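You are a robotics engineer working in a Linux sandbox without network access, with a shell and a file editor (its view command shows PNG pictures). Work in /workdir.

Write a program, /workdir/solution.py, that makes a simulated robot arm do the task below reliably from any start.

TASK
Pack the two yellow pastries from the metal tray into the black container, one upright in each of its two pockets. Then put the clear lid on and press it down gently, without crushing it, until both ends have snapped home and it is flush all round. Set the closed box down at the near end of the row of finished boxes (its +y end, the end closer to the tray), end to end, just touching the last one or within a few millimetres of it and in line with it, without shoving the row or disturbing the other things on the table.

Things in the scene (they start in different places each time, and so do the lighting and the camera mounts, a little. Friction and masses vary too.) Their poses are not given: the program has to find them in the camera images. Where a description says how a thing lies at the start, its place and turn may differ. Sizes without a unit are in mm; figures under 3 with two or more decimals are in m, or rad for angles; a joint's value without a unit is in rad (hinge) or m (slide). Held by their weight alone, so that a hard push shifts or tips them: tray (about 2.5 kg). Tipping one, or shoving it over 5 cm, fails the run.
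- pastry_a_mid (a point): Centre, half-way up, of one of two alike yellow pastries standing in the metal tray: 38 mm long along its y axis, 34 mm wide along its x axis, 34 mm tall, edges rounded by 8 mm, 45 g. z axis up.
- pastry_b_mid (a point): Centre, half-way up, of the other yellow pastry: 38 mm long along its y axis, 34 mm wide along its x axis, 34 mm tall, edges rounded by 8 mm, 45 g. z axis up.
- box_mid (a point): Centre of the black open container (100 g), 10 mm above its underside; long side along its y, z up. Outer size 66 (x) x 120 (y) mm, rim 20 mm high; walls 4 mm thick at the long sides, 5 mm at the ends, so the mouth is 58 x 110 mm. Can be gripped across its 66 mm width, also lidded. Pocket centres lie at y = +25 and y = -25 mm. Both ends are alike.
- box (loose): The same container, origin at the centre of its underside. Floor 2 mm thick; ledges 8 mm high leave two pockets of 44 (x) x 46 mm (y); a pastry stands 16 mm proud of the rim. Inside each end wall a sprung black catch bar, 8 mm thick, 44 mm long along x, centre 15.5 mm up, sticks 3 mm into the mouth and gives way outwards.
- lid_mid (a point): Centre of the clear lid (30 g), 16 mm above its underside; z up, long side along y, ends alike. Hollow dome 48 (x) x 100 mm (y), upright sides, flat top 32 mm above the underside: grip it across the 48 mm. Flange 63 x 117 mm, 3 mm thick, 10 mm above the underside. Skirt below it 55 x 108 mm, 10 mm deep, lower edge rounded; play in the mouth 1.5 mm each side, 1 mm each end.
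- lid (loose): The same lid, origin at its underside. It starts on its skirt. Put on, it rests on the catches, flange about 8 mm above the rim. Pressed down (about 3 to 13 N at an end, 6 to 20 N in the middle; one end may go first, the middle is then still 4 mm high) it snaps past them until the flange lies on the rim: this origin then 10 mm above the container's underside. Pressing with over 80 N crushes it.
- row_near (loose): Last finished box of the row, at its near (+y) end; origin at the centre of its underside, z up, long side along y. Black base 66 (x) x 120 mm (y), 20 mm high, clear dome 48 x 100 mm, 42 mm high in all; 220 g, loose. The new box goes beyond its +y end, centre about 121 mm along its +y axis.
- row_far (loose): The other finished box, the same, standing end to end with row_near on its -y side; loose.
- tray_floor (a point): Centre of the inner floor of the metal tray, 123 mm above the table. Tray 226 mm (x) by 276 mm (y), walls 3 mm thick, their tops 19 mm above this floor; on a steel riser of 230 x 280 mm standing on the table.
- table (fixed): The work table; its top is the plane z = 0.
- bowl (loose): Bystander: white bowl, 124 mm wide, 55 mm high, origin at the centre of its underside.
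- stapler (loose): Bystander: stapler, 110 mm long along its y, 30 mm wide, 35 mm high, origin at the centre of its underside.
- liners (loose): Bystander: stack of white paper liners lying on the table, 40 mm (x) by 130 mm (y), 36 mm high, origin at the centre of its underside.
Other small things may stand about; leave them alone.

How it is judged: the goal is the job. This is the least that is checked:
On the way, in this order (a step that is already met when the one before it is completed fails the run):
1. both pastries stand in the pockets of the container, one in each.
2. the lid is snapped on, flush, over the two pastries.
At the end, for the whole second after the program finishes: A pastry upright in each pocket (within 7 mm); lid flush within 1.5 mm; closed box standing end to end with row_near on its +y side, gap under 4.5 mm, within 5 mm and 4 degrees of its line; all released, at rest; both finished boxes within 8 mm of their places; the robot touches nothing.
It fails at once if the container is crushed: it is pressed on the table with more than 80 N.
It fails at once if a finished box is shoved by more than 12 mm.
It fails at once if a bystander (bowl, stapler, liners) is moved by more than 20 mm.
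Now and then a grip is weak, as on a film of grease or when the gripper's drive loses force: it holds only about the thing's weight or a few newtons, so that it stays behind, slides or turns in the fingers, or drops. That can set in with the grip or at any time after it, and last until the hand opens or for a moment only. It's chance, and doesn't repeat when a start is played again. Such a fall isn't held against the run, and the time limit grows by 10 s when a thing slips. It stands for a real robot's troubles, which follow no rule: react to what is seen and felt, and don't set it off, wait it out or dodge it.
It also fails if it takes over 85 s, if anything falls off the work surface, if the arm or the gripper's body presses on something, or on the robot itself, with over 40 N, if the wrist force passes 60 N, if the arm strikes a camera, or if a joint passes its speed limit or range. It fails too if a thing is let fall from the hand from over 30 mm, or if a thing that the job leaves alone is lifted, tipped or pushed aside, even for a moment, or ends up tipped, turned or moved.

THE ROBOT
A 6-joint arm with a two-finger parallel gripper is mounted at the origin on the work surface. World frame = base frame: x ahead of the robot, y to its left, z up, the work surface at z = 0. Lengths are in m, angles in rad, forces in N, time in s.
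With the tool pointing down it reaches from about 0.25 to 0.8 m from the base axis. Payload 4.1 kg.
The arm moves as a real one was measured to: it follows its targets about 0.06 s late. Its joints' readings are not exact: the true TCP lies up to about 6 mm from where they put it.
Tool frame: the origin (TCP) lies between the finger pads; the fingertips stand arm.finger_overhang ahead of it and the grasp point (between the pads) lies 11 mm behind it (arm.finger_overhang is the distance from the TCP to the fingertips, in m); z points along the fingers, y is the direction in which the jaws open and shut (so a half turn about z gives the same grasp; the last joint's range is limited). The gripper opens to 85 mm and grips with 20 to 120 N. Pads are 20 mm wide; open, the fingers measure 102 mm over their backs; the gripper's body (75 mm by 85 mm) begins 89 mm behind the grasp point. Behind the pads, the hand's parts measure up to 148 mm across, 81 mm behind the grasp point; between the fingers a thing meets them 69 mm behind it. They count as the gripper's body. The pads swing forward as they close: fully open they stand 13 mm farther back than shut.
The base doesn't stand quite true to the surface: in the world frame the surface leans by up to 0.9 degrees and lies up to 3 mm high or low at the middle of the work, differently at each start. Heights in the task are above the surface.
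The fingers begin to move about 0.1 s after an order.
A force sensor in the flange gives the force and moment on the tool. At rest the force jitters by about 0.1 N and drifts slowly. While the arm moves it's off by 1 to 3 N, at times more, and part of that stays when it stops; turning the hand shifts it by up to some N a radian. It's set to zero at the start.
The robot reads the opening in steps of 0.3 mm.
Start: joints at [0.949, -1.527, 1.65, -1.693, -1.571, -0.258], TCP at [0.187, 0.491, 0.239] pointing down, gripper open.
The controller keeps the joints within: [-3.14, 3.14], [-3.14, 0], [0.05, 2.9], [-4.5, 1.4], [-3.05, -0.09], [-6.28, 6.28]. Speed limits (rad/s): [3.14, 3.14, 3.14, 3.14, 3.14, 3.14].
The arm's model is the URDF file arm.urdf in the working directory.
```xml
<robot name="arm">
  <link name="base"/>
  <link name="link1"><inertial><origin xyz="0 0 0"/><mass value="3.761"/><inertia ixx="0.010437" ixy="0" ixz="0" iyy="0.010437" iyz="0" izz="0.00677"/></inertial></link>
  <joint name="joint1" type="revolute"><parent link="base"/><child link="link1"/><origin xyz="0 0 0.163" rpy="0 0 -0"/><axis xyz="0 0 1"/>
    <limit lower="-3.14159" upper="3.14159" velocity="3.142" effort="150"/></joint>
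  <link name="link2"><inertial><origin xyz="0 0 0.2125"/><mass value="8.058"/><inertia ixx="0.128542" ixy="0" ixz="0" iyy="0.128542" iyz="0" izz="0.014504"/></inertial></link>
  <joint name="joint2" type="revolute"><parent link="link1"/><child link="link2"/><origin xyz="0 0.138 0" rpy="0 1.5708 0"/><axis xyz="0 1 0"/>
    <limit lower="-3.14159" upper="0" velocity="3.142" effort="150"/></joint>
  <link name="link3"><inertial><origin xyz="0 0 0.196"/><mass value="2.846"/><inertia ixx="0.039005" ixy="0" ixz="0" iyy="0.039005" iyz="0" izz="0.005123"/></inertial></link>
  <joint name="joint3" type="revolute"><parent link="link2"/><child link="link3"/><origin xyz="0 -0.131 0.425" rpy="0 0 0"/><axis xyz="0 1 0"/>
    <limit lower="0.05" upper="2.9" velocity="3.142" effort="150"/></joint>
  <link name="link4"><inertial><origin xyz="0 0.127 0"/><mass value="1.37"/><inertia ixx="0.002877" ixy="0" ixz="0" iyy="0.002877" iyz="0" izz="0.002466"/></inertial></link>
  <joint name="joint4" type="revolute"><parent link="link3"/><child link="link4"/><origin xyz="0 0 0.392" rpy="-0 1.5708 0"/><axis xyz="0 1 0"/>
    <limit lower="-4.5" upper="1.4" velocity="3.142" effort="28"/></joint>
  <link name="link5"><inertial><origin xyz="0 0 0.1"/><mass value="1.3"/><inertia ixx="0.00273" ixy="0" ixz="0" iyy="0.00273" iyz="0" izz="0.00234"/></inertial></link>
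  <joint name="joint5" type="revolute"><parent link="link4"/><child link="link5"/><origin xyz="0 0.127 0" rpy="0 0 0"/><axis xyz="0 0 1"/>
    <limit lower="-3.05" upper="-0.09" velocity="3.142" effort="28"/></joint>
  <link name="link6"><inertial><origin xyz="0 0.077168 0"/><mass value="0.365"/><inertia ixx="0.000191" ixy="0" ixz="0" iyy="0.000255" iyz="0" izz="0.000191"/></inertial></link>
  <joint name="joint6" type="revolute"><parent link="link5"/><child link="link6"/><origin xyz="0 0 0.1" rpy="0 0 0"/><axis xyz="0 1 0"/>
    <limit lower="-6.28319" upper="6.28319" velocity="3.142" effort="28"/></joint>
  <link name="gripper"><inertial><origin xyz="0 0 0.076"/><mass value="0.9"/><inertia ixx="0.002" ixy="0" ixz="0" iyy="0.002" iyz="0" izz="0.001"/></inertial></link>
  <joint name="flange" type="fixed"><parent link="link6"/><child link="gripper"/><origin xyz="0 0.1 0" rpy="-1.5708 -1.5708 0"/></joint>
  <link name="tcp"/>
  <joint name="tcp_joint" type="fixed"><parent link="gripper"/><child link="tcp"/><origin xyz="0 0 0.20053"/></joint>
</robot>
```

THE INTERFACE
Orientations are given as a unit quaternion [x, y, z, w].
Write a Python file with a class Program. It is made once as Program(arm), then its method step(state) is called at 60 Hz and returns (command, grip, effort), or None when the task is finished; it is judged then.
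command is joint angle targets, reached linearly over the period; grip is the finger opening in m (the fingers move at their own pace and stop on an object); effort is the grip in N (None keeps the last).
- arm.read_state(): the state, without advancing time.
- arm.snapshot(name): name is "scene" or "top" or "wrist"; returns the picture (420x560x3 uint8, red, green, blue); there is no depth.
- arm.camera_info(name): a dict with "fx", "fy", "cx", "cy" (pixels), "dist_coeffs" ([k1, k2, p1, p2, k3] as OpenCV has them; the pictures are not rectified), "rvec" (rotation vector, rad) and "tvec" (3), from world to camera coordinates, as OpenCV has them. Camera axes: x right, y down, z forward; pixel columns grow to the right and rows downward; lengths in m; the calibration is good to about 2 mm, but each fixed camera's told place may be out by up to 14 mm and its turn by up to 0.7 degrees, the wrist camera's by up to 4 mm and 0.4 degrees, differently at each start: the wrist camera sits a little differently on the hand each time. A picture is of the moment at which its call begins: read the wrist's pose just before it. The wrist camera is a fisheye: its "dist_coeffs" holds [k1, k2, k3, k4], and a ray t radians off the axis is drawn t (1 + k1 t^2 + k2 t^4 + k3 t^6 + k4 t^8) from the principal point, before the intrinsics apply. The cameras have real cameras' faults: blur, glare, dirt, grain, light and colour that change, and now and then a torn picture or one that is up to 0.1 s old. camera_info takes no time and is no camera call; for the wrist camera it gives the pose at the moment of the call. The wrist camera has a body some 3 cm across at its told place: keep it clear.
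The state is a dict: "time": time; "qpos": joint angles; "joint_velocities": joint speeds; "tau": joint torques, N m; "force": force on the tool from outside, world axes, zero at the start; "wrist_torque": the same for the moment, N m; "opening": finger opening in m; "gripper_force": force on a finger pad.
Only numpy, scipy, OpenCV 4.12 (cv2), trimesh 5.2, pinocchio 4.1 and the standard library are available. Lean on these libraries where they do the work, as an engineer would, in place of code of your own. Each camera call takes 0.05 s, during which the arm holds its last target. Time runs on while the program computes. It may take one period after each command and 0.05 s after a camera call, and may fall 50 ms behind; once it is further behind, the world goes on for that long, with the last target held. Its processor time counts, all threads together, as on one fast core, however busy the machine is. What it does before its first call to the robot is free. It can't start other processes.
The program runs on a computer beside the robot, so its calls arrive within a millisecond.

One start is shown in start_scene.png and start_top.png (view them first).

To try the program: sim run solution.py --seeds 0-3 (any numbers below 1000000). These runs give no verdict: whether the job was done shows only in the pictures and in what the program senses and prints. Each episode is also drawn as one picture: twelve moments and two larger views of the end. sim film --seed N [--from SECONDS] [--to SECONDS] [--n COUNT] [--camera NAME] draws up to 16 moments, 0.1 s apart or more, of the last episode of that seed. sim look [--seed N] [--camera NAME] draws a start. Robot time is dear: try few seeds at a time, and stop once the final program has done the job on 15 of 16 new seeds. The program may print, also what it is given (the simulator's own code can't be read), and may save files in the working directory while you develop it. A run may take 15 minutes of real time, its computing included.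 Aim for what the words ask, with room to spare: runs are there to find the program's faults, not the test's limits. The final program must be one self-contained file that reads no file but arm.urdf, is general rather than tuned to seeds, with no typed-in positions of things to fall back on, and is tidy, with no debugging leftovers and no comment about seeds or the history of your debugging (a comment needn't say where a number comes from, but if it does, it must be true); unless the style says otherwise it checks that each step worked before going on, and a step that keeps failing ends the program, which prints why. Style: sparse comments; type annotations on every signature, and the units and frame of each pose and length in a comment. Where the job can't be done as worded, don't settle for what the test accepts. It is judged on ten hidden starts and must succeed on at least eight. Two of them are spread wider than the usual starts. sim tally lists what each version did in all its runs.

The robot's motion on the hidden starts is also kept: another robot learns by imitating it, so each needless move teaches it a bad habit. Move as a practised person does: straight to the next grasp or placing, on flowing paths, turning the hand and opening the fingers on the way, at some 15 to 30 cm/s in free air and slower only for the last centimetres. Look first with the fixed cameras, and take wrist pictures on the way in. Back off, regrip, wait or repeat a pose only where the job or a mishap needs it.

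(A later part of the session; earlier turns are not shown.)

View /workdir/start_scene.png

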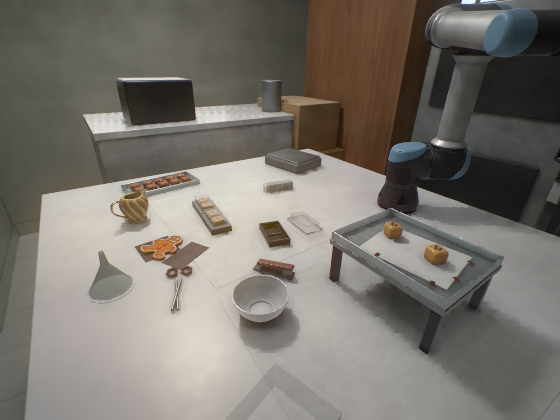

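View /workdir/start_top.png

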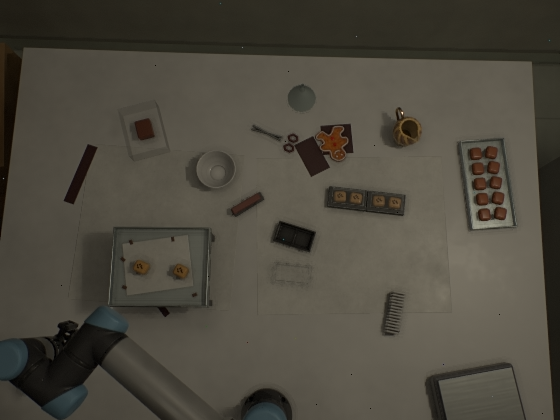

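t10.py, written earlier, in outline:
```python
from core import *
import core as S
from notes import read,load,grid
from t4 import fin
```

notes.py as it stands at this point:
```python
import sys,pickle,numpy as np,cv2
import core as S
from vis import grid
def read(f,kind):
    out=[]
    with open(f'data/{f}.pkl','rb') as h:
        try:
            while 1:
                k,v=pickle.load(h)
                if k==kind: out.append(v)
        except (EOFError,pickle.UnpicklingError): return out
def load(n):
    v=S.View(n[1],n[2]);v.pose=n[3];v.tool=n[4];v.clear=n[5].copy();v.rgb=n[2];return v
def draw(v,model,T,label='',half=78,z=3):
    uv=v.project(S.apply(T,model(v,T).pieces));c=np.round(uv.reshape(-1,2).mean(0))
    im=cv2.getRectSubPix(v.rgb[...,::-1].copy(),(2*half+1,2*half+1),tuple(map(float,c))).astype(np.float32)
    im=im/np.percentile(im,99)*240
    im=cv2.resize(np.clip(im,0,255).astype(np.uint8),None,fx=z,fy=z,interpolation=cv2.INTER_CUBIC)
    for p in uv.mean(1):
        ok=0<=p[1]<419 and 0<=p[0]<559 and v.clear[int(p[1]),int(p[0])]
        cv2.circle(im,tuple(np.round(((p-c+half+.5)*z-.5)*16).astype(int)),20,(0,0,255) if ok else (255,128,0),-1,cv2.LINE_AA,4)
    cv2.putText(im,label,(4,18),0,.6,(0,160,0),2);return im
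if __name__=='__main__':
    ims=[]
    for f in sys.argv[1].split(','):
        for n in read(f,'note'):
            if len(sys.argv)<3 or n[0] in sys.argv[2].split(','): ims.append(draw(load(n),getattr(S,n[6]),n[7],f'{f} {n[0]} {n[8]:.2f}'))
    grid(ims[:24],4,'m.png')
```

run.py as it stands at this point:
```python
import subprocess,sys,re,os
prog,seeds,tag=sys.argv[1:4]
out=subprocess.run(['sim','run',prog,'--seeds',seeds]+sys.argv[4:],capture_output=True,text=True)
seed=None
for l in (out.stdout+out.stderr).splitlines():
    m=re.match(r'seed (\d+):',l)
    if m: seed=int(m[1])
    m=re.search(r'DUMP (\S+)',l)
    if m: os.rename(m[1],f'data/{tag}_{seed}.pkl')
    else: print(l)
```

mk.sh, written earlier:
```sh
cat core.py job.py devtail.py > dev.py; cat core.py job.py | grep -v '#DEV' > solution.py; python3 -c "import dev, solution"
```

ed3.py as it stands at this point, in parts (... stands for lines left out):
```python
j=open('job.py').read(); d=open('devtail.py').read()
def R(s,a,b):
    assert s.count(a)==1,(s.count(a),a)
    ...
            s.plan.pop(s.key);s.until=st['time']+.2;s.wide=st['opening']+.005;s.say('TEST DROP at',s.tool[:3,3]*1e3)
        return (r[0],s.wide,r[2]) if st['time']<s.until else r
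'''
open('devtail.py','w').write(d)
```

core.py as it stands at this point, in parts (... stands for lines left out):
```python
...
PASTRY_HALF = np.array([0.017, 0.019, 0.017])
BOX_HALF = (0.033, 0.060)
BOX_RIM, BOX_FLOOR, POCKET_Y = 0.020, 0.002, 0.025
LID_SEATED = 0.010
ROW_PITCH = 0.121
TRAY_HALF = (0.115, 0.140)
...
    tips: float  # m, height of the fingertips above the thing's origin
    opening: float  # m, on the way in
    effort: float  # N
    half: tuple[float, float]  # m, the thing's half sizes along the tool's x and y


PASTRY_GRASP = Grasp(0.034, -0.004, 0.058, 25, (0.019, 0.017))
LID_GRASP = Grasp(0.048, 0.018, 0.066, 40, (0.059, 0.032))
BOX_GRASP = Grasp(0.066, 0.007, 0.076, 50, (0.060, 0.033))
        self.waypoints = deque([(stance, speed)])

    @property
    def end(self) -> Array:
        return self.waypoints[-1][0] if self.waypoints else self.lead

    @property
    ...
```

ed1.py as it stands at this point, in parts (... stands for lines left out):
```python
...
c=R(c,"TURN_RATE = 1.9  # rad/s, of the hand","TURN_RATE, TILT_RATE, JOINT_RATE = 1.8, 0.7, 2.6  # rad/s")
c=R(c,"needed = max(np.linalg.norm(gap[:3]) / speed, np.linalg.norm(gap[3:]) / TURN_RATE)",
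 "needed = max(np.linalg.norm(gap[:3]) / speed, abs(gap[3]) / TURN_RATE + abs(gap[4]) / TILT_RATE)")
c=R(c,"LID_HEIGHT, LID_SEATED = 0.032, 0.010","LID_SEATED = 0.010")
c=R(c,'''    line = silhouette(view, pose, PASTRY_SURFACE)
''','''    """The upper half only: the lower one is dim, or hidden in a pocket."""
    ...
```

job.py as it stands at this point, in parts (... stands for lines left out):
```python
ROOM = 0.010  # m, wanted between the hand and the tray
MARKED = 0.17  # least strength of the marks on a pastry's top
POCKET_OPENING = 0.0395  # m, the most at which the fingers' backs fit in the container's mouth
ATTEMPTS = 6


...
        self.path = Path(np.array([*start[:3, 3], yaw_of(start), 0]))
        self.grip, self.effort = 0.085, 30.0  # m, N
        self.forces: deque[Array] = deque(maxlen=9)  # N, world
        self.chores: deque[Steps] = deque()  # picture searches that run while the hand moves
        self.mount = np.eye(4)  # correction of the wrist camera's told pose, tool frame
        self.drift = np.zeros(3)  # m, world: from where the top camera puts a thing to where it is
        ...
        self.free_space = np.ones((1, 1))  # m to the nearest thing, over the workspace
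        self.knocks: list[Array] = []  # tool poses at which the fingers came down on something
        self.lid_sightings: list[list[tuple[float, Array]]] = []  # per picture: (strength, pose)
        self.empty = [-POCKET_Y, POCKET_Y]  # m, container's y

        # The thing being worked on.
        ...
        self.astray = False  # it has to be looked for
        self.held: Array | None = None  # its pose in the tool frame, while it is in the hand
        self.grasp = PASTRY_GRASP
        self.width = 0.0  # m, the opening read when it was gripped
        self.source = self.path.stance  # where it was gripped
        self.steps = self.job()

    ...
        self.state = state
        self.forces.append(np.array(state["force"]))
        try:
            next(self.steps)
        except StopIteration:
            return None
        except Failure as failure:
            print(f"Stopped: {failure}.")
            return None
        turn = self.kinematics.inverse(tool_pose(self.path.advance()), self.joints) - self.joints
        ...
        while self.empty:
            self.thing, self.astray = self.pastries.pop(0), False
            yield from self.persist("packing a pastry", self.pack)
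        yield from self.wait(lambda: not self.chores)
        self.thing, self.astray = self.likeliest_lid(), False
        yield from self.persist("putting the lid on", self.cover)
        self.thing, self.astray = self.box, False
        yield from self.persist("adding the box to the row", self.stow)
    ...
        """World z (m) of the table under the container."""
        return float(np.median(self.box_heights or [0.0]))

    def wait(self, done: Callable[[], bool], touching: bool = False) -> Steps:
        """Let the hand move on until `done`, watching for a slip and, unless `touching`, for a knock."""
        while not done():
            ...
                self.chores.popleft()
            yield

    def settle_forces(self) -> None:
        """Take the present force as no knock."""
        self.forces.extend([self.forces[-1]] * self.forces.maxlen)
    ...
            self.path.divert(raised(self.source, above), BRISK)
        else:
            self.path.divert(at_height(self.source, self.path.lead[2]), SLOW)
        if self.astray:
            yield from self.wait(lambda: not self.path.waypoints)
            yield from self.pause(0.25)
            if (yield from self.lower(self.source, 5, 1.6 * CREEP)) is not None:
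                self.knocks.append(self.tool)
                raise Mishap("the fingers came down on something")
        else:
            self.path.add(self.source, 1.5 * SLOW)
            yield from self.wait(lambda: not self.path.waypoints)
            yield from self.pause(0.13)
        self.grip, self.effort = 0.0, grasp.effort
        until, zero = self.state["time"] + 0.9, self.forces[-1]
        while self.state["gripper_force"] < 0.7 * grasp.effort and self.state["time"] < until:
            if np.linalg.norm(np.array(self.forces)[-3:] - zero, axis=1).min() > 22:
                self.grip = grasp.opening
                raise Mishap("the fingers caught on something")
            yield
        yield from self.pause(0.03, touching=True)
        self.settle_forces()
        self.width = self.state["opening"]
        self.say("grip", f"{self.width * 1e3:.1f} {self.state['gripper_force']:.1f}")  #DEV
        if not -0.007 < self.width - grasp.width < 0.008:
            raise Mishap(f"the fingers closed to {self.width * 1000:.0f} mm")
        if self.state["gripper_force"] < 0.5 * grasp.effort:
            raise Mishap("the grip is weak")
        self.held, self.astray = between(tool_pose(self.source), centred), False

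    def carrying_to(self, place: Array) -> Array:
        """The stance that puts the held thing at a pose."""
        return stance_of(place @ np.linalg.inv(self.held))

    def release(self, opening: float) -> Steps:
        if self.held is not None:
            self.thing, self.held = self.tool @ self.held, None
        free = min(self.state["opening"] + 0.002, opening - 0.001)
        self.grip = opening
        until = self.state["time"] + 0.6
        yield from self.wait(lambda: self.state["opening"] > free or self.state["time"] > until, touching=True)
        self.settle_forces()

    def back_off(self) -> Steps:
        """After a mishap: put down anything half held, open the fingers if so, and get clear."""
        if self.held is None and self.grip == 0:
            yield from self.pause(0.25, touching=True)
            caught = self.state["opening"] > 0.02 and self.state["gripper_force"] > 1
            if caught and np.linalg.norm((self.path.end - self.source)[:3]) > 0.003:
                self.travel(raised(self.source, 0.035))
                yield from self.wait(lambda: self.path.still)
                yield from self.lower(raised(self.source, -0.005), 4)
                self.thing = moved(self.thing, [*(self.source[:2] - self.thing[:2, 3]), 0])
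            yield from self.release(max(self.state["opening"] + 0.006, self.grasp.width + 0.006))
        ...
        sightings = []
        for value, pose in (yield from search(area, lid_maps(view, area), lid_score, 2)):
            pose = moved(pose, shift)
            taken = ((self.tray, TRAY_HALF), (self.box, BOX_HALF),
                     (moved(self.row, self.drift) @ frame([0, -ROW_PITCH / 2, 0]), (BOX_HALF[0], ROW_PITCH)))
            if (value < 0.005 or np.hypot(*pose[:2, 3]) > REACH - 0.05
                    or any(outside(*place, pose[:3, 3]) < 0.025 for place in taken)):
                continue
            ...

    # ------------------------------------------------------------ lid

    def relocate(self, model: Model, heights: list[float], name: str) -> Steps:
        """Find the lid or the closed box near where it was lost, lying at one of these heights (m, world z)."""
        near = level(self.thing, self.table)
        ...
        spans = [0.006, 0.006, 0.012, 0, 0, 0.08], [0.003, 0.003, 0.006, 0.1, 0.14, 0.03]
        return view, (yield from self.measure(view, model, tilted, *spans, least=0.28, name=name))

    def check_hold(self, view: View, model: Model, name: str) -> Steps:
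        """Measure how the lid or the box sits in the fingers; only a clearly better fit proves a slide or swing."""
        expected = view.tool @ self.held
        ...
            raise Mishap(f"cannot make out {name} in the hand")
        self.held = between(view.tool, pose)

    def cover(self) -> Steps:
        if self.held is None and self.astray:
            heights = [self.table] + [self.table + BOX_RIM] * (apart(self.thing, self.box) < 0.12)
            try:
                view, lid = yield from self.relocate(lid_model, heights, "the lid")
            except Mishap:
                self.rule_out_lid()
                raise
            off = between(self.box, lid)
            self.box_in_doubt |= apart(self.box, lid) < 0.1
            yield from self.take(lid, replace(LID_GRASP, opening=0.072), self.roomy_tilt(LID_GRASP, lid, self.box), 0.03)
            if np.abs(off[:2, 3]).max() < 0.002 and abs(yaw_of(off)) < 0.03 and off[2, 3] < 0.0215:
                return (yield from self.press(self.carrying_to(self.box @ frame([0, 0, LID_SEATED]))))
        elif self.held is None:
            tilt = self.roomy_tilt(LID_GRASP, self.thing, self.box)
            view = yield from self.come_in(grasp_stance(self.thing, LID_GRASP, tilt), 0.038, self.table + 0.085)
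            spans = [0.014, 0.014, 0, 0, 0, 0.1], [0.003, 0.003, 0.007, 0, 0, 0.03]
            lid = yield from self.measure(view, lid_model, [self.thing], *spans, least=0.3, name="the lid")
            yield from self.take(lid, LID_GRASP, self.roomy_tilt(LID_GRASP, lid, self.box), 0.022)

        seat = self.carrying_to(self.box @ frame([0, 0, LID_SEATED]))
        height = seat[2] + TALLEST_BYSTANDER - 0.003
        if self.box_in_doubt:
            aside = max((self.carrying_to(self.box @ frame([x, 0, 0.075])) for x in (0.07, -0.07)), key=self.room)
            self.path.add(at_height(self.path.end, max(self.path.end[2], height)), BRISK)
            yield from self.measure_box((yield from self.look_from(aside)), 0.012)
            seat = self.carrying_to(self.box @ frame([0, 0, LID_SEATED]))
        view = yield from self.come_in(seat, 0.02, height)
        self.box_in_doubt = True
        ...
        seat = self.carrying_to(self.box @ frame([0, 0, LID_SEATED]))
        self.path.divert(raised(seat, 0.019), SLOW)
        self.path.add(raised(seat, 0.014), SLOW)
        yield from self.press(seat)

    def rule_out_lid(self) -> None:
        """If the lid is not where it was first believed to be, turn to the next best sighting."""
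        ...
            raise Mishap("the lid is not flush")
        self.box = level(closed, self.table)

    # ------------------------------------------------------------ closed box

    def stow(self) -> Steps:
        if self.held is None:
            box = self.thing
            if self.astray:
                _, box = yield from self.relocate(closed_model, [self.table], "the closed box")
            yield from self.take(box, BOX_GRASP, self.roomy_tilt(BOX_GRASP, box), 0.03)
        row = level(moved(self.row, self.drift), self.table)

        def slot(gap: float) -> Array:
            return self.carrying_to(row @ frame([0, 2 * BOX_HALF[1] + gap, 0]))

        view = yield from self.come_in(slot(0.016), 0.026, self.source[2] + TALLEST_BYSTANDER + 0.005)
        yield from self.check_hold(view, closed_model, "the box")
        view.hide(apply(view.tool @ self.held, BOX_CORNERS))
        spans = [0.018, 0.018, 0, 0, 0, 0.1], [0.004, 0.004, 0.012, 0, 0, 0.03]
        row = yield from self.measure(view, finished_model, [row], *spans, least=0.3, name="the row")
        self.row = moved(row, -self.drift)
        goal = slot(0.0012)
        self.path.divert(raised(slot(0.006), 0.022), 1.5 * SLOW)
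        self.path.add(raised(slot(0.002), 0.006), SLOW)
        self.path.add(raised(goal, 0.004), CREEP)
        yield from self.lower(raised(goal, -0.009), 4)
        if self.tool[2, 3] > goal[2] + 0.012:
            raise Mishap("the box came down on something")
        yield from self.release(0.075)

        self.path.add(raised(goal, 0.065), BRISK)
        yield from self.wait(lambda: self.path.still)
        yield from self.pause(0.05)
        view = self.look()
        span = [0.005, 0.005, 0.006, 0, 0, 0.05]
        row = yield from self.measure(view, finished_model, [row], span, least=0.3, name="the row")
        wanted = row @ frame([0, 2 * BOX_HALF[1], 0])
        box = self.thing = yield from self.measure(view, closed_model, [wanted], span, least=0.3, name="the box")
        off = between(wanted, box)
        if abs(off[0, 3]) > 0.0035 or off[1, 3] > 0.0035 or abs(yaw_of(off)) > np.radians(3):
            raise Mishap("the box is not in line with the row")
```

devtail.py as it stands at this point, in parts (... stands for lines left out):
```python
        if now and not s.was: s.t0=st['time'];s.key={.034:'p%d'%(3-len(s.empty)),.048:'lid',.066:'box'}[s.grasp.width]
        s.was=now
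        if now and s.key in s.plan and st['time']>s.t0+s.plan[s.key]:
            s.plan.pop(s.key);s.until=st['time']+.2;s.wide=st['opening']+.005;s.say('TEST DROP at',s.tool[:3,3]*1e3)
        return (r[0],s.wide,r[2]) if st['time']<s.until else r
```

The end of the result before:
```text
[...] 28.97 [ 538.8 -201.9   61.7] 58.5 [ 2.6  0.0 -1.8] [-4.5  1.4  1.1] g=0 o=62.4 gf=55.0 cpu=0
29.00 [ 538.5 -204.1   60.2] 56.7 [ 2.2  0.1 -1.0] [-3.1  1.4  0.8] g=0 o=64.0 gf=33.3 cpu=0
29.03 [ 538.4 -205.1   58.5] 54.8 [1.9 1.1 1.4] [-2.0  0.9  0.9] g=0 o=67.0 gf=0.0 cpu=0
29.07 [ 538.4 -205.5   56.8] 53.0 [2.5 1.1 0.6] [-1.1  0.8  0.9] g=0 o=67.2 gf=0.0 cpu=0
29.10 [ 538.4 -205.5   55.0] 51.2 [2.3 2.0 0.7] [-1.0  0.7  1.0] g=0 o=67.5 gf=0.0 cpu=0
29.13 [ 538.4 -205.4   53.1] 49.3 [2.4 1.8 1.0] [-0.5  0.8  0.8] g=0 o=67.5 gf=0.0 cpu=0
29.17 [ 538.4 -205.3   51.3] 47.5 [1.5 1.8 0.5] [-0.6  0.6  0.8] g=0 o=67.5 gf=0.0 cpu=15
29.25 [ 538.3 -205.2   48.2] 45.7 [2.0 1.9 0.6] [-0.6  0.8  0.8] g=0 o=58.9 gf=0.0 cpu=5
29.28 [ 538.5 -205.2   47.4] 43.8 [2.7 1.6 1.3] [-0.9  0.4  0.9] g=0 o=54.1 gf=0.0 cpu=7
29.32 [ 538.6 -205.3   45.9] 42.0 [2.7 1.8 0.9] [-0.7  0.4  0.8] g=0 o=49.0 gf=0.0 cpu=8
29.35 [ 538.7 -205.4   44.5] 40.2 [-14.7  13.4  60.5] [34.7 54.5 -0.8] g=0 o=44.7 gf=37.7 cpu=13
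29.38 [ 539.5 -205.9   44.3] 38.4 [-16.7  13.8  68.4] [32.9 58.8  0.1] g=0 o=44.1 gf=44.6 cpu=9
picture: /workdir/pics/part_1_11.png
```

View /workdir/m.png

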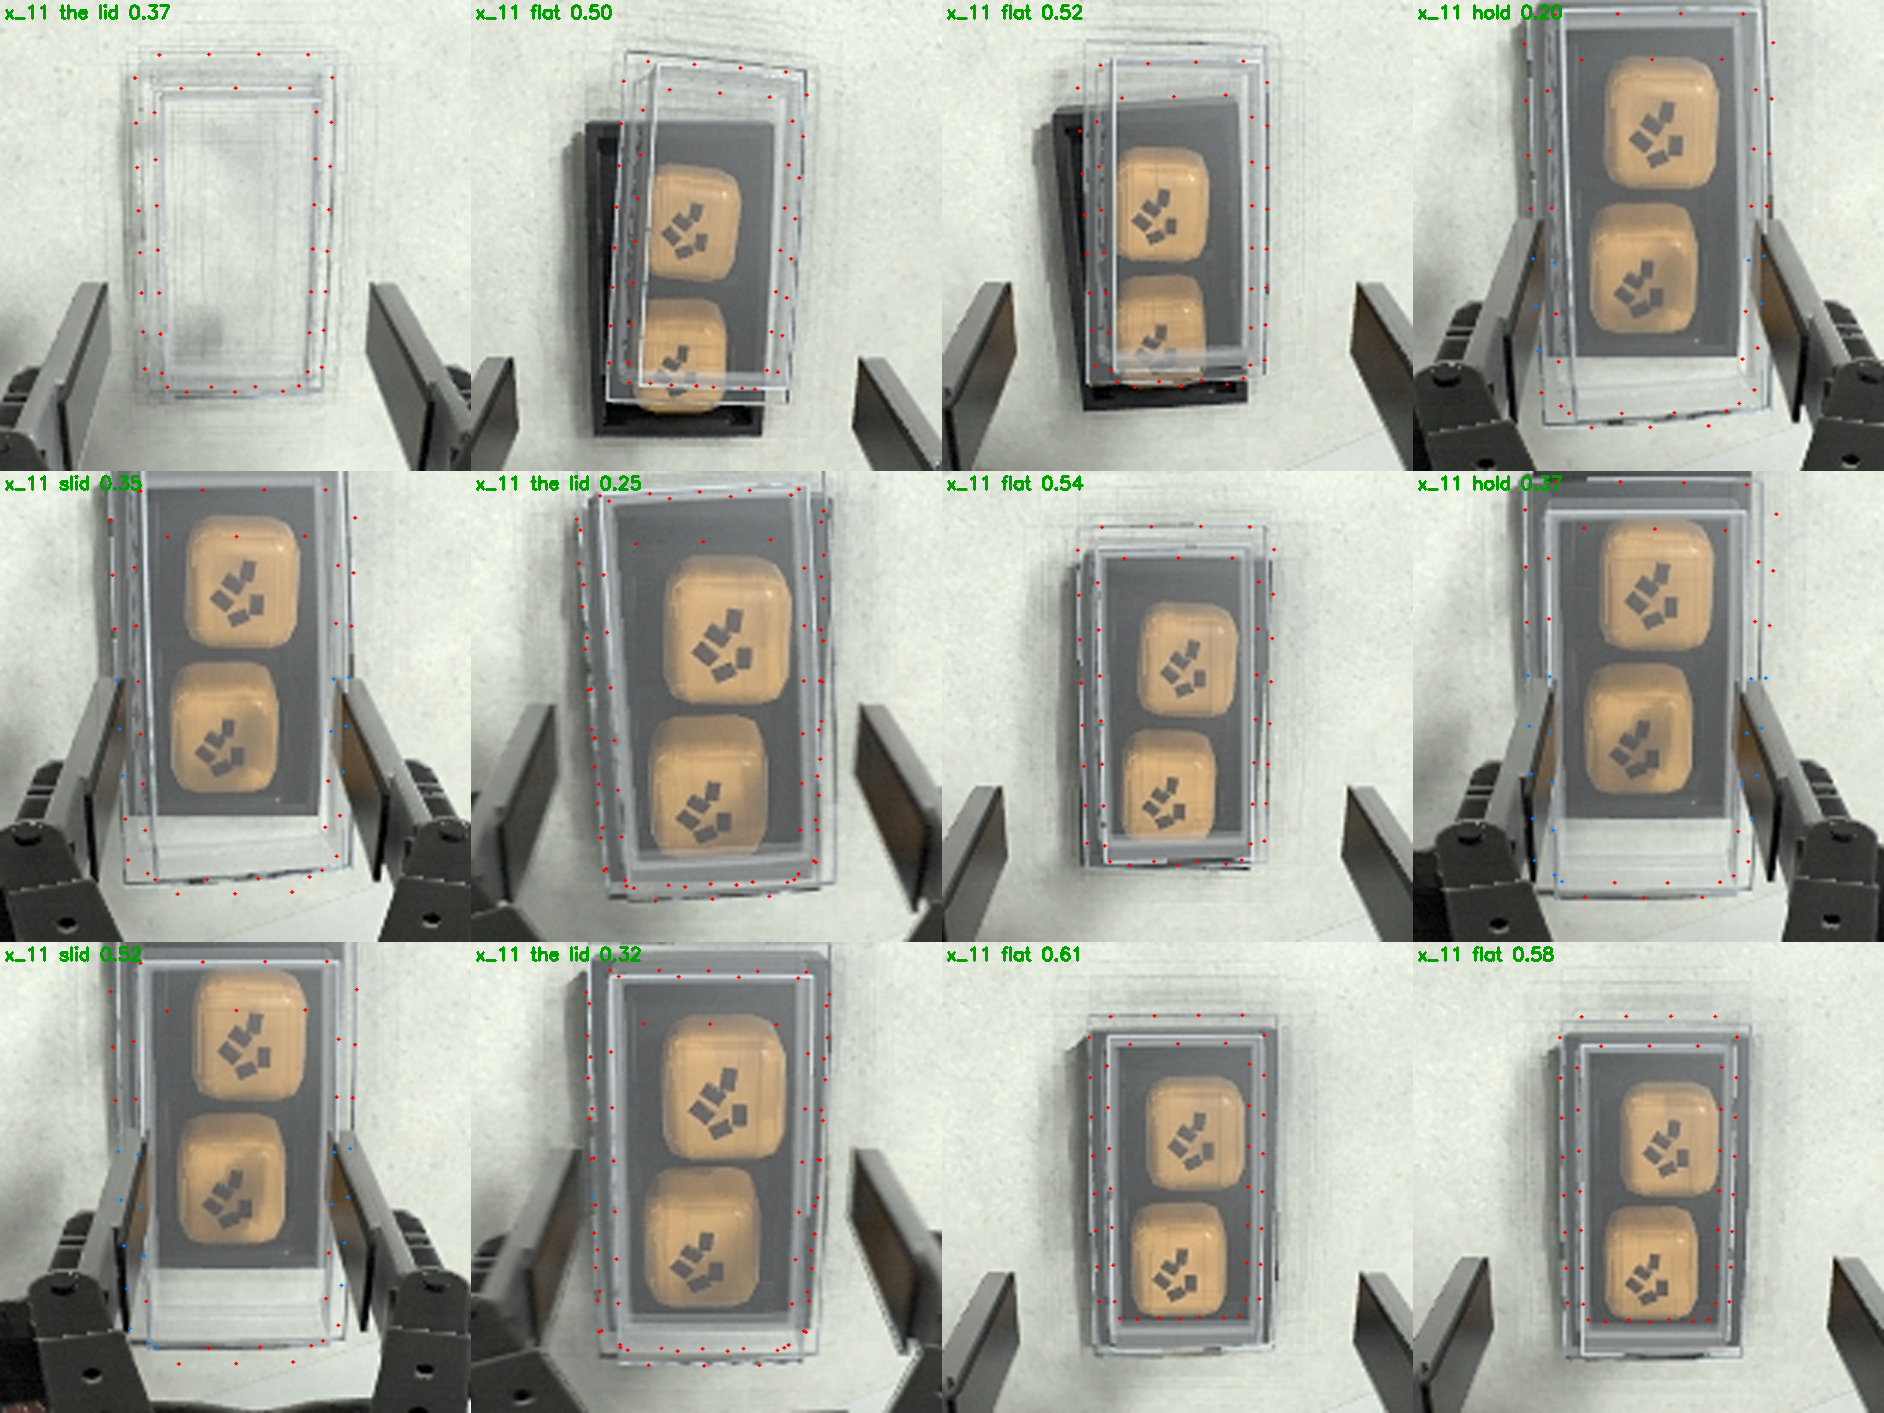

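```bash
cd /workdir && cp data/x_11.pkl data/y_11.pkl && cp data/x_12.pkl data/y_12.pkl && cat > t24.py <<'EOF'
from t10 import *
from notes import draw
import time
def ridge(d=3,c=.08):
    def f(p):
        s=gaussian_filter1d(p,.4/SAMPLE);l,r=np.roll(s,d,1),np.roll(s,-d,1);m=gaussian_filter1d(p,3)
        x=np.maximum(np.maximum(s-np.maximum(l,r),(np.minimum(l,r)-s)*np.clip((m-.55)/.2,0,1)),0)/(m+.15)
        return x/(x+c)
    return lambda v,T:Edges(LID_LINES,v.grey,f)
def loc(v,m,near,table):
    G=[level(p,z)@frame([x,y,0]) for z in(table,table+.025) for p in turns(near,(0,-18,18)) for x in(0,-.03,.03) for y in(0,-.03,.03)]
    F=sorted((fit(v,m,g,[.016,.016,0,0,0,.17]) for g in G),key=lambda a:-a[1])
    lk=[]
    for p,q in F:
        if all(np.abs(between(p,o)[:3,3]).max()>.004 for o in lk): lk.append(p)
    T=[p@frame([0,0,.02])@nudge([0,0,0,a,b,0])@frame([0,0,-.02]) for p in lk[:5] for a in(0,.15,-.15) for b in(0,.22,-.22)]
    F=sorted((fit(v,m,g,[.008,.008,.014,0,0,.08]) for g in T),key=lambda a:-a[1])
    return fin(best_fit(v,m,[p for p,_ in F[:8]],[.003,.003,.006,.08,.12,.03],[.002,.002,.003,.04,.06,.02]))
if __name__=='__main__':
  ims=[]
  for m in(ridge(),ridge(4,.12)):
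    for f in('y_11','y_12'):
      for n in read(f,'note'):
        if n[0]=='flat':
            v=load(n);t=time.process_time();T,q=loc(v,m,level(n[7],0)@frame([.01,-.012,0],.1),-.006 if f=='y_11' else -.002)
            print(f,T[:3,3]*1e3,np.degrees(pin.log3(between(level(T,0),T)[:3,:3])),f'{np.degrees(yaw_of(T)):.1f} {q:.2f} {time.process_time()-t:.2f}');ims.append(draw(v,m,T,f'{q:.2f}',half=68))
  grid(ims,4,'m.png')
EOF
python3 t24.py
```

View /workdir/m.png

```text
y_11 [485.2 -76.7 -12.5] [ 16.4 -12.4   1.8] -27.0 0.55 1.13
y_11 [482.4 -88.6 -11.1] [  9.4 -13.5   1.1] -25.2 0.48 1.26
y_11 [489.  -80.8  16.4] [ 7.  -1.8  0.1] -17.5 0.46 1.22
y_11 [493.5 -74.8  -2.4] [ 8.2 -2.5  0.2] -21.0 0.45 0.94
y_11 [498.4 -66.6  -1.2] [11.  -3.3  0.3] -20.8 0.48 0.93
y_12 [519.  -16.8  -5.8] [-0.9  2.9  0. ] -1.0 0.34 0.91
y_11 [477.3 -88.8  18.4] [15.2 -9.   1.2] -25.9 0.49 0.88
y_11 [477.6 -88.8  19. ] [10.9 -8.7  0.8] -25.3 0.39 0.93
y_11 [489.  -80.9  16.3] [ 6.9 -1.9  0.1] -17.5 0.38 1.28
y_11 [495.8 -69.3  -6.3] [11.8 -2.5  0.3] -20.8 0.40 1.29
y_11 [498.  -67.1  -3.1] [ 5.8 -2.7  0.1] -20.6 0.41 1.32
y_12 [526.1 -19.4  -1.8] [  8.7 -11.5   0.9] -4.3 0.27 1.29
```

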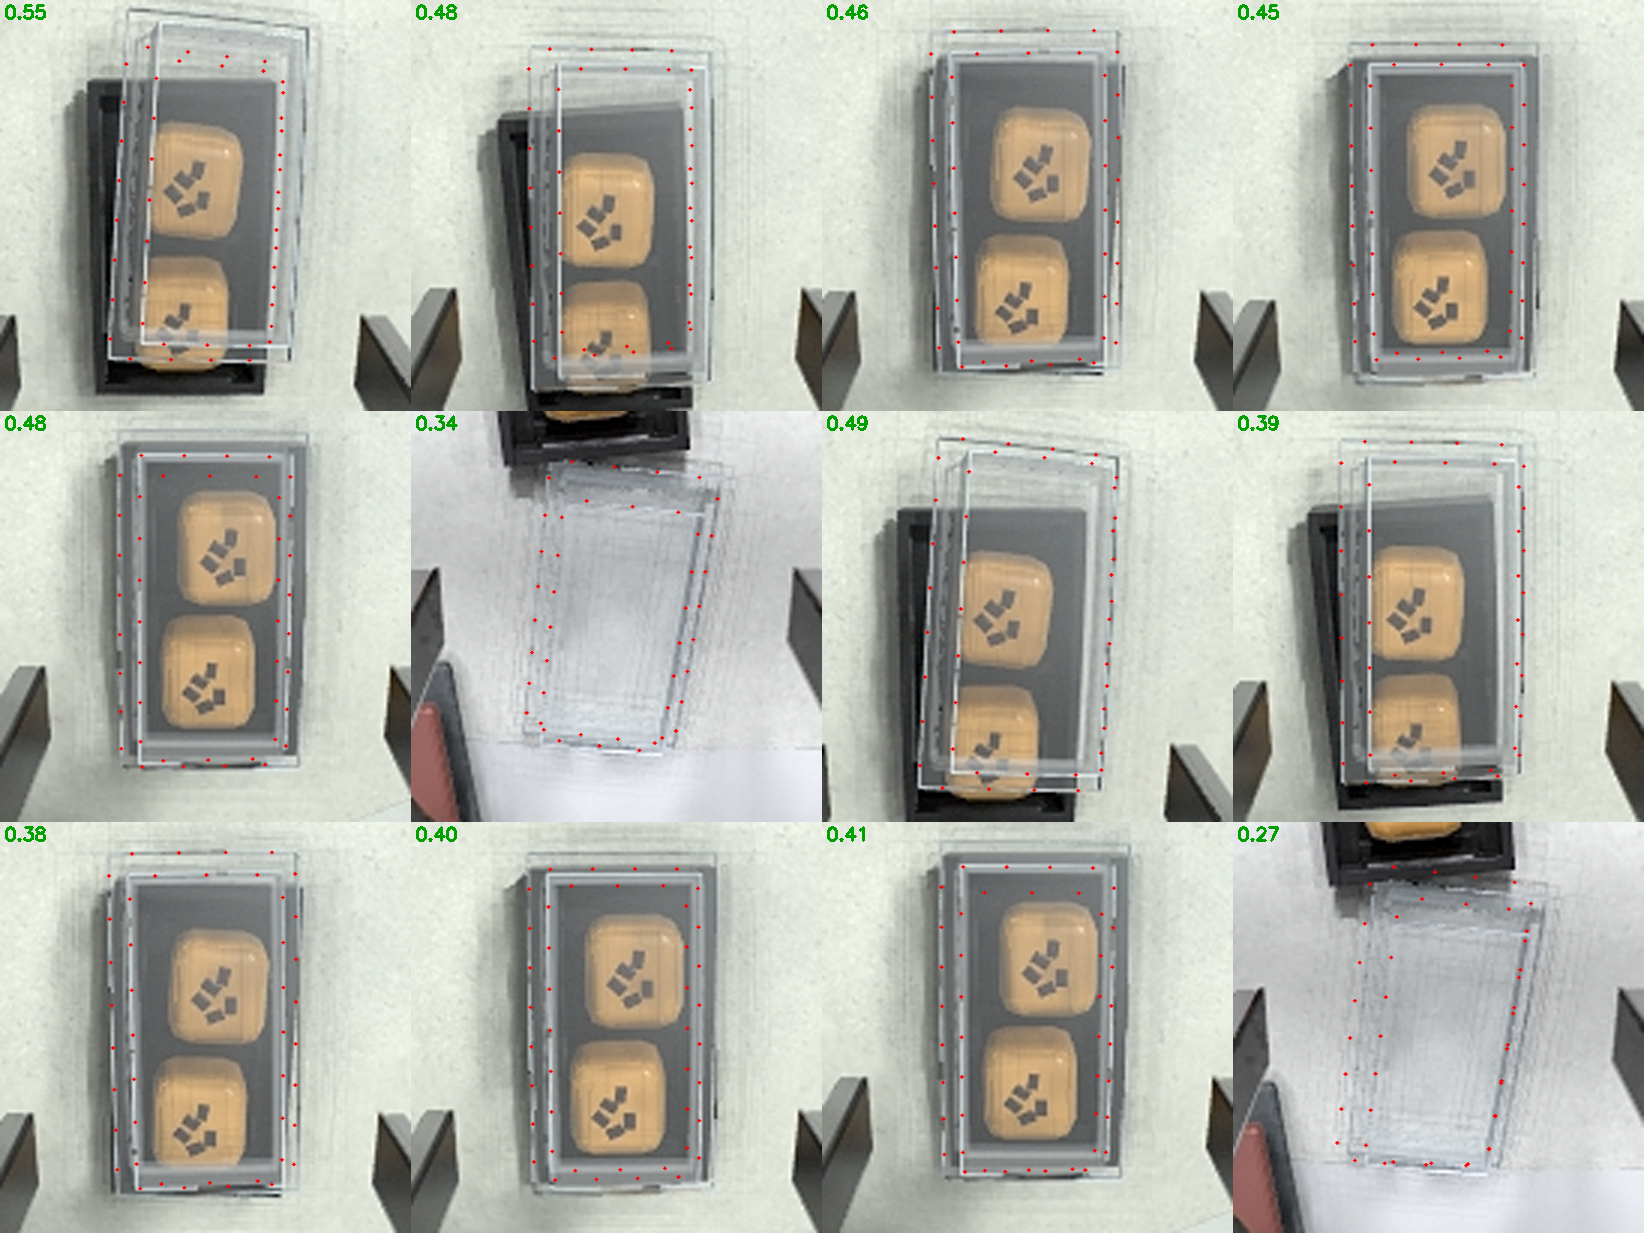

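```bash
cd /workdir && cat > ed5.py <<'EOF'
c=open('core.py').read(); j=open('job.py').read(); d=open('devtail.py').read()
def R(s,a,b):
    assert s.count(a)==1,(s.count(a),a)
    return s.replace(a,b)
def between(s,a,b,new):
    i=s.index(a);k=s.index(b,i);return s[:i]+new+s[k:]
c=R(c,'''    half: tuple[float, float]  # m, the thing's half sizes along the tool's x and y
''','''    half: tuple[float, float]  # m, the thing's half sizes along the tool's x and y
    slack: float = 0.001  # m, by which a good grip may read wider
''')
c=R(c,"(0.019, 0.017))","(0.019, 0.017), 0.007)")
c=R(c,"LID_SEATED = 0.010","LID_HEIGHT, LID_SEATED = 0.032, 0.010")
c=R(c,'''    @property
    def end(self)''','''    def stop_sinking(self) -> None:
        """Hold the present height and let the sideways motion run out."""
        self.trail.extend([at_height(stance, self.stance[2]) for stance in self.trail])
        self.lead = self.trail[-1]
        self.waypoints.clear()

    @property
    def end(self)''')
j=R(j,'''        self.width = 0.0  # m, the opening read when it was gripped
''','')
j=R(j,'''        self.chores: deque''','''        self.touching = False  # contact is expected
        self.chores: deque''')
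j=R(j,'''        self.empty = [''','''        self.lid_home: Array | None = None  # where the lid was first picked up
        self.empty = [''')
j=R(j,'''        try:
            next(self.steps)
        except StopIteration:
            return None
        except Failure as failure:''','''        mishap = self.watch()
        try:
            self.steps.throw(mishap) if mishap else next(self.steps)
        except StopIteration:
            return None
        except Failure as failure:''')
j=R(j,'''        yield from self.wait(lambda: not self.chores)
        self.thing, self.astray = self.likeliest_lid(), False
''','''        for chore in self.chores:
            yield from chore
        self.thing, self.astray = self.likeliest_lid(), False
'''.replace("        for chore in self.chores:\n            yield from chore\n","        yield from self.persist(\"looking for the lid\", lambda: self.wait(lambda: not self.chores))\n"))
j=between(j,"    def wait(self","    def settle_forces",'''    def watch(self) -> Mishap | None:
        """Stop the hand if its load has slipped or it has knocked against something."""
        if self.held is not None and self.state["opening"] < self.grasp.width - 0.007:
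            self.thing, self.held = self.tool @ self.held, None
            self.path.stop_sinking()
            return Mishap("it slipped in the fingers")
        jump = self.forces[-1] - self.forces[0]
        if not self.touching and (jump[2] > 10 or np.hypot(*jump[:2]) > 18):
            self.path.halt(stance_of(self.tool))
            self.settle_forces()
            return Mishap("the hand knocked against something")
        return None

    def wait(self, done: Callable[[], bool], touching: bool = False) -> Steps:
        """Let the hand move on and the chores run until `done`."""
        self.touching = touching
        while not done():
            if self.chores and next(self.chores[0], True):
                self.chores.popleft()
            yield
        self.touching = False

''')
j=between(j,"        if self.astray:\n            yield from self.wait(lambda: not self.path.waypoints)","    def carrying_to",'''        if self.astray:
            yield from self.feel_down()
        else:
            self.path.add(self.source, 1.5 * SLOW)
            yield from self.wait(lambda: not self.path.waypoints)
            yield from self.pause(0.13)
        yield from self.close()
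        self.held, self.astray = between(tool_pose(self.source), centred), False

    def feel_down(self) -> Steps:
        """Sink slowly to the grasp, among things that may be in the way."""
        yield from self.wait(lambda: not self.path.waypoints)
        yield from self.pause(0.25)
        if (yield from self.lower(self.source, 5, 1.6 * CREEP)) is None:
            return
        if self.tool[2, 3] > self.source[2] + 0.008:
            self.knocks.append(self.tool)
            raise Mishap("the fingers came down on something")
        self.source = at_height(self.source, self.tool[2, 3] + 0.004)
        self.path.add(self.source, SLOW)
        yield from self.wait(lambda: self.path.still, touching=True)

    def close(self) -> Steps:
        grasp, zero, until = self.grasp, self.forces[-1], self.state["time"] + 0.9

        def caught() -> bool:
            return np.linalg.norm(np.array(self.forces)[-3:] - zero, axis=1).min() > 22

        self.grip, self.effort = 0.0, grasp.effort
        yield from self.wait(lambda: self.state["gripper_force"] > 0.7 * grasp.effort or caught()
                             or self.state["time"] > until, touching=True)
        if caught():
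            self.grip = grasp.opening
            raise Mishap("the fingers caught on something")
        yield from self.pause(0.03, touching=True)
        self.settle_forces()
        width = self.state["opening"]
        self.say("grip", f"{width * 1e3:.1f} {self.state['gripper_force']:.1f}")  #DEV
        if not -0.006 < width - grasp.width < grasp.slack:
            raise Mishap(f"the fingers closed to {width * 1000:.0f} mm")
        if self.state["gripper_force"] < 0.5 * grasp.effort:
            raise Mishap("the grip is weak")

''')
j=R(j,'''                self.travel(raised(self.source, 0.035))
                yield from self.wait(lambda: self.path.still)
''','''                if np.hypot(*(self.path.end - self.source)[:2]) > 0.01:
                    self.travel(raised(self.source, 0.08), self.source[2] + 0.08)
                self.path.add(raised(self.source, 0.035), BRISK)
                yield from self.wait(lambda: self.path.still)
''')
j=between(j,"    def relocate","    def check_hold",'''    def relocate(self, model: Model, heights: list[float]) -> Steps:
        """Look for the lid or the closed box near where it was lost, at these heights (m, world z).

        Returns the picture, the pose and how well it shows.
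        """
        near = level(self.thing, self.table)
        self.grip = 0.085
        view = yield from self.look_from(at_height(grasp_stance(near, LID_GRASP), self.table + 0.11))
        guesses = [level(pose, z) @ frame([x, y, 0]) for z in heights for pose in turns(near, (0, -18, 18))
                   for x in (0, -0.03, 0.03) for y in (0, -0.03, 0.03)]
        if model is lid_model:
            area = Area(tuple(near[:2, 3]), (0.2, 0.2))
            found = yield from search(area, lid_maps(view, area), lid_score)
            guesses += [level(pose, self.table) for _, pose in found]
        fits = [(near, 0.0)]
        for guess in guesses:
            pose, quality = fit(view, model, guess, [0.016, 0.016, 0, 0, 0, 0.17])
            if outside(*self.row_outline, pose[:3, 3]) > 0.02:
                fits.append((pose, quality))
            yield
        likely = [pose for pose, _ in sorted(fits, key=lambda item: -item[1])[:4]]
        pose, quality = yield from best_fit(view, model, likely, [0.004, 0.004, 0.007, 0, 0, 0.05])
        self.note("flat", view, model, pose, quality)  #DEV
        return view, pose, quality

''')
j=R(j,'''    def watch(self)''','''    @property
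    def row_outline(self) -> tuple[Array, tuple[float, float]]:
        """World pose of the row's middle, and its half sizes (m)."""
        return moved(self.row, self.drift) @ frame([0, -ROW_PITCH / 2, 0]), (BOX_HALF[0], ROW_PITCH)

    def watch(self)''')
j=R(j,'''            taken = ((self.tray, TRAY_HALF), (self.box, BOX_HALF),
                     (moved(self.row, self.drift) @ frame([0, -ROW_PITCH / 2, 0]), (BOX_HALF[0], ROW_PITCH)))
''','''            taken = (self.tray, TRAY_HALF), (self.box, BOX_HALF), self.row_outline
''')
j=between(j,"    def cover","        seat = self.carrying_to(self.box @ frame([0, 0, LID_SEATED]))\n        height",'''    def cover(self) -> Steps:
        if self.held is None:
            if self.astray:
                lid = yield from self.rescue_lid()
                if lid is None:
                    return
            else:
                goal = grasp_stance(self.thing, LID_GRASP, self.roomy_tilt(LID_GRASP, self.thing, self.box))
                view = yield from self.come_in(goal, 0.038, self.table + 0.085)
                spans = [0.014, 0.014, 0, 0, 0, 0.1], [0.003, 0.003, 0.007, 0, 0, 0.03]
                lid = yield from self.measure(view, lid_model, [self.thing], *spans, least=0.3, name="the lid")
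            yield from self.take(lid, LID_GRASP, self.roomy_tilt(LID_GRASP, lid, self.box), 0.022)
            if self.lid_home is None:
                self.lid_home = lid

''')
j=between(j,"        yield from self.press(seat)\n","    # ------------------------------------------------------------ closed box",'''        give = yield from self.lower(raised(seat, -0.013), PRESS)
        home = give is not None and (give > 0.0065 or self.tool[2, 3] < seat[2] + 0.003)
        self.path.add(raised(self.path.end, 0.002), CREEP)
        yield from self.release(BOX_GRASP.opening)
        yield from self.pause(0.12, touching=True)
        if not home:
            raise Mishap("the lid did not snap home")
        yield from self.check_closed()

    def check_closed(self) -> Steps:
        spans = [0.003, 0.003, 0.007, 0, 0, 0.03], [0.001, 0.001, 0.003, 0.06, 0, 0.01]
        guess = self.box @ frame([0, 0, 0.001])
        closed = yield from self.measure(self.look(), closed_model, [guess], *spans, least=0.22, name="the lid")
        if closed[2, 3] > self.table + 0.0065 or lean(closed) > 0.055:
            raise Mishap("the lid is not flush")
        self.box = level(closed, self.table)

    def rescue_lid(self) -> Steps:
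        """Get a lost lid to lie flat and return its pose, or None if it could be pressed home as it lay."""
        near_box = self.lid_home is not None and apart(self.thing, self.box) < 0.12
        view, lid, quality = yield from self.relocate(lid_model, [self.table] + [self.table + BOX_RIM] * near_box)
        if self.lid_home is None and quality < 0.3:
            self.lid_sightings = [[sighting for sighting in picture if apart(sighting[1], self.thing) > 0.05]
                                  for picture in self.lid_sightings]
            self.thing = self.likeliest_lid()
            raise Mishap("the lid is not where it seemed to be")
        if quality < 0.22:
            raise Mishap("cannot find the lid")
        gap = outside(self.box, BOX_HALF, apply(lid, LID_LINES[:, 0])).min()
        self.box_in_doubt |= near_box and gap < 0.03
        if self.lid_home is None or (gap > 0 and quality > 0.3):
            return lid

        # It lies askew, where its faint lines say little about its height.
        box, quality = fit(view, box_model, self.box, [0.012, 0.012, 0, 0, 0, 0.12])
        self.note("under", view, box_model, box, quality, self.box)  #DEV
        self.box = box if quality > 0.28 else self.box
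        dome = lid @ frame([0, 0, LID_HEIGHT])
        top = self.table + LID_HEIGHT + (0.012 if outside(self.box, BOX_HALF, dome[:3, 3]) else 0.022)
        if apart(view.slide(dome, top), self.box) < 0.01:
            top = yield from self.press_dome()
            if top < self.table + LID_SEATED + LID_HEIGHT + 0.003:
                return (yield from self.check_closed())
        rough = replace(LID_GRASP, opening=0.08, slack=0.016)
        lid = level(view.slide(dome, top), top - LID_HEIGHT)
        tilt = self.roomy_tilt(rough, lid, self.lid_home)
        yield from self.take(lid, rough, tilt, 0.025)
        goal = grasp_stance(self.lid_home, rough, tilt)
        self.travel(raised(goal, 0.065), goal[2] + 0.065)
        self.path.add(raised(goal, 0.022), BRISK)
        yield from self.wait(lambda: self.path.still)
        yield from self.lower(raised(goal, -0.012), 3, 1.6 * CREEP)
        yield from self.release(rough.opening)
        self.path.add(raised(self.path.end, 0.03), BRISK)
        _, lid, quality = yield from self.relocate(lid_model, [self.table])
        if quality < 0.3:
            raise Mishap("the lid does not lie flat")
        return lid

    def press_dome(self) -> Steps:
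        """Press on the middle of the lid with the fingertips; returns the height (m, world z) of its top."""
        tips = replace(LID_GRASP, width=0.024, tips=LID_SEATED + LID_HEIGHT)
        goal = grasp_stance(self.box, tips, self.roomy_tilt(tips, self.box))
        self.grip = tips.width
        self.path.add(raised(goal, 0.026), SLOW)
        yield from self.wait(lambda: self.path.still)
        yield from self.lower(raised(goal, -0.008), PRESS)
        top = self.table + tips.tips + self.tool[2, 3] - goal[2]
        self.path.add(raised(self.path.end, 0.008), SLOW)
        yield from self.pause(0.2, touching=True)
        self.grip = BOX_GRASP.opening
        yield from self.pause(0.5, touching=True)
        self.settle_forces()
        return top

''')
j=R(j,"ATTEMPTS = 6","PRESS = 28.0  # N, on the lid\nATTEMPTS = 6")
j=R(j,'''                _, box = yield from self.relocate(closed_model, [self.table], "the closed box")
''','''                _, box, quality = yield from self.relocate(closed_model, [self.table])
                if quality < 0.25:
                    raise Mishap("cannot find the closed box")
''')
d=R(d,"s.until=st['time']+.2","s.until=st['time']+.09")
open('core.py','w').write(c);open('job.py','w').write(j);open('devtail.py','w').write(d)
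EOF
python3 ed5.py && sh mk.sh && echo "{'lid':0.8,'box':0.6}" > drop.txt && python3 run.py dev.py 11-12 x | awk '/^seed/{p=1;print;next} /peaks/{print;p=0;next} /the lid/{p=1} p'
```

```text
seed 11: ran (44.78 s)
  peaks (forces smoothed over 0.04 s; joint_speed as a share of its limit): {'wrist_N': 34.95, 'joint_speed': 0.5}
    17.68 the lid [ 404.3 -247.9   -4. ] -22.2 q=0.37 [-0.3 -3.1  2.3] [0.  0.  0.5]
    17.68 take tilt=0.0 aside=0.0 room=0.496
    18.53 grip 45.5 39.8
    19.35 TEST DROP at [ 453.  -149.7   79.1]
    While putting the lid on: it slipped in the fingers.
    22.45 flat [487.7 -75.6  -5.2] -23.6 q=0.49
    22.45 under [492.3 -69.9  -6.3] -20.2 q=0.37 [-0.2  0.2  0. ] [0.  0.  0.1]
    22.45 take tilt=0.0 aside=0.0 room=0.345
    24.15 lower None 0.3
    24.48 grip 52.2 44.8
    26.67 lower 0.0 19.0
    28.90 flat [ 399.3 -259.    -6.4] -21.4 q=0.43
    28.90 take tilt=0.0 aside=0.0 room=0.507
    30.13 grip 45.5 39.9
    31.98 the container [493.3 -70.7  -4.8] -19.4 q=0.56 [ 1.2 -0.5  1.5] [0.  0.  0.8]
    32.73 hold [493.5 -70.8  43.5] -19.8 q=0.72 [ 0.3  0.  -0.5] [-0.  -0.  -0.4]
    34.05 lower 8.0 11.7
    34.40 the lid [493.3 -70.8  -4.8] -18.9 q=0.52 [ 0.1 -0.   0.1] [-0.2 -0.   0.5]
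    34.40 take tilt=0.0 aside=0.0 room=0.339
    35.08 grip 62.9 50.4
    35.70 TEST DROP at [ 507.6 -122.    62.4]
    While adding the box to the row: it slipped in the fingers.
    37.92 flat [ 523.2 -188.3   -5.6] -20.9 q=0.48
    37.92 take tilt=0.0 aside=0.0 room=0.458
    40.05 lower None 0.4
    40.28 grip 62.7 51.8
    41.33 hold [ 550.1 -278.2   39.8] -20.0 q=0.49 [-0.2 -0.2  0.2] [-0.  0. -0.]
    41.47 the row [ 511.6 -404.3   -4.8] -21.2 q=0.63 [6.6 4.  1. ] [ 0.  -0.  -1.2]
    42.40 lower 0.0 9.9
    43.47 the row [ 511.5 -404.1   -4.9] -21.1 q=0.58 [-0.2  0.2 -0.1] [0.  0.  0.1]
    43.48 the box [ 555.4 -291.1   -4.4] -21.2 q=0.54 [0.2 1.2 0.5] [ 0. -0. -0.]
seed 12: ran (43.95 s)
  peaks (forces smoothed over 0.04 s; joint_speed as a share of its limit): {'wrist_N': 37.26, 'joint_speed': 0.5}
    16.68 the lid [476.7 142.9  -1. ] -10.8 q=0.40 [ 1.2 -0.5  1.2] [0.  0.  0.5]
    16.68 take tilt=0.0 aside=0.0 room=0.060
    17.55 grip 45.2 39.8
    18.37 TEST DROP at [501.8  37.3  83.2]
    While putting the lid on: it slipped in the fingers.
    21.62 flat [515.2 -19.8  16. ] 2.0 q=0.49
    21.62 under [ 543.9 -139.9   -2.2] 11.5 q=0.61 [ 0.1 -0.6  0. ] [ 0.  -0.  -0.3]
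    21.62 take tilt=0.0 aside=0.0 room=0.220
    23.43 lower None 0.3
    23.82 grip 44.1 39.3
    25.87 lower 0.0 21.9
    28.08 flat [477.7 143.1  -4.2] -10.9 q=0.54
    28.08 take tilt=0.0 aside=0.0 room=0.060
    29.33 grip 45.5 40.1
    31.45 the container [ 544.4 -139.5   -1.1] 11.5 q=0.60 [0.6 0.3 1.1] [0. 0. 0.]
    32.22 hold [ 544.4 -139.4   45.2] 11.6 q=0.63 [ 0.1 -0.  -1.7] [0.  0.  0.1]
    33.53 lower 7.9 11.9
    33.88 the lid [ 545.2 -140.2   -1.5] 11.5 q=0.57 [ 0.7 -0.8 -0.3] [-0.7 -0.   0. ]
    33.88 take tilt=0.0 aside=0.0 room=0.343
    34.58 grip 62.7 52.3
    35.20 TEST DROP at [ 540.2 -190.1   64.4]
    While adding the box to the row: it slipped in the fingers.
    37.30 flat [ 539.8 -207.1   -0.4] 4.0 q=0.54
    37.30 take tilt=0.0 aside=0.0 room=0.409
    39.42 lower None 0.4
    39.65 grip 62.7 53.1
    40.38 hold [ 538.6 -205.1   41.4] 5.0 q=0.56 [ 0.2 -0.  -2. ] [ 0. -0.  0.]
    40.52 the row [ 556.5 -336.    -0.1] 3.5 q=0.61 [6.6 4.1 2.1] [ 0.  -0.  -1.5]
    41.55 lower 0.0 8.0
    42.63 the row [ 556.6 -336.     0.1] 3.5 q=0.65 [0.1 0.1 0.1] [ 0. -0. -0.]
    42.65 the box [ 549.6 -215.1   -0.9] 3.4 q=0.55 [ 0.4  1.1 -1. ] [ 0.  -0.  -0.1]
seed 11 drawn, picture: /workdir/pics/film_42_11.png
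seed 12 drawn, picture: /workdir/pics/film_42_12.png
2 run
```

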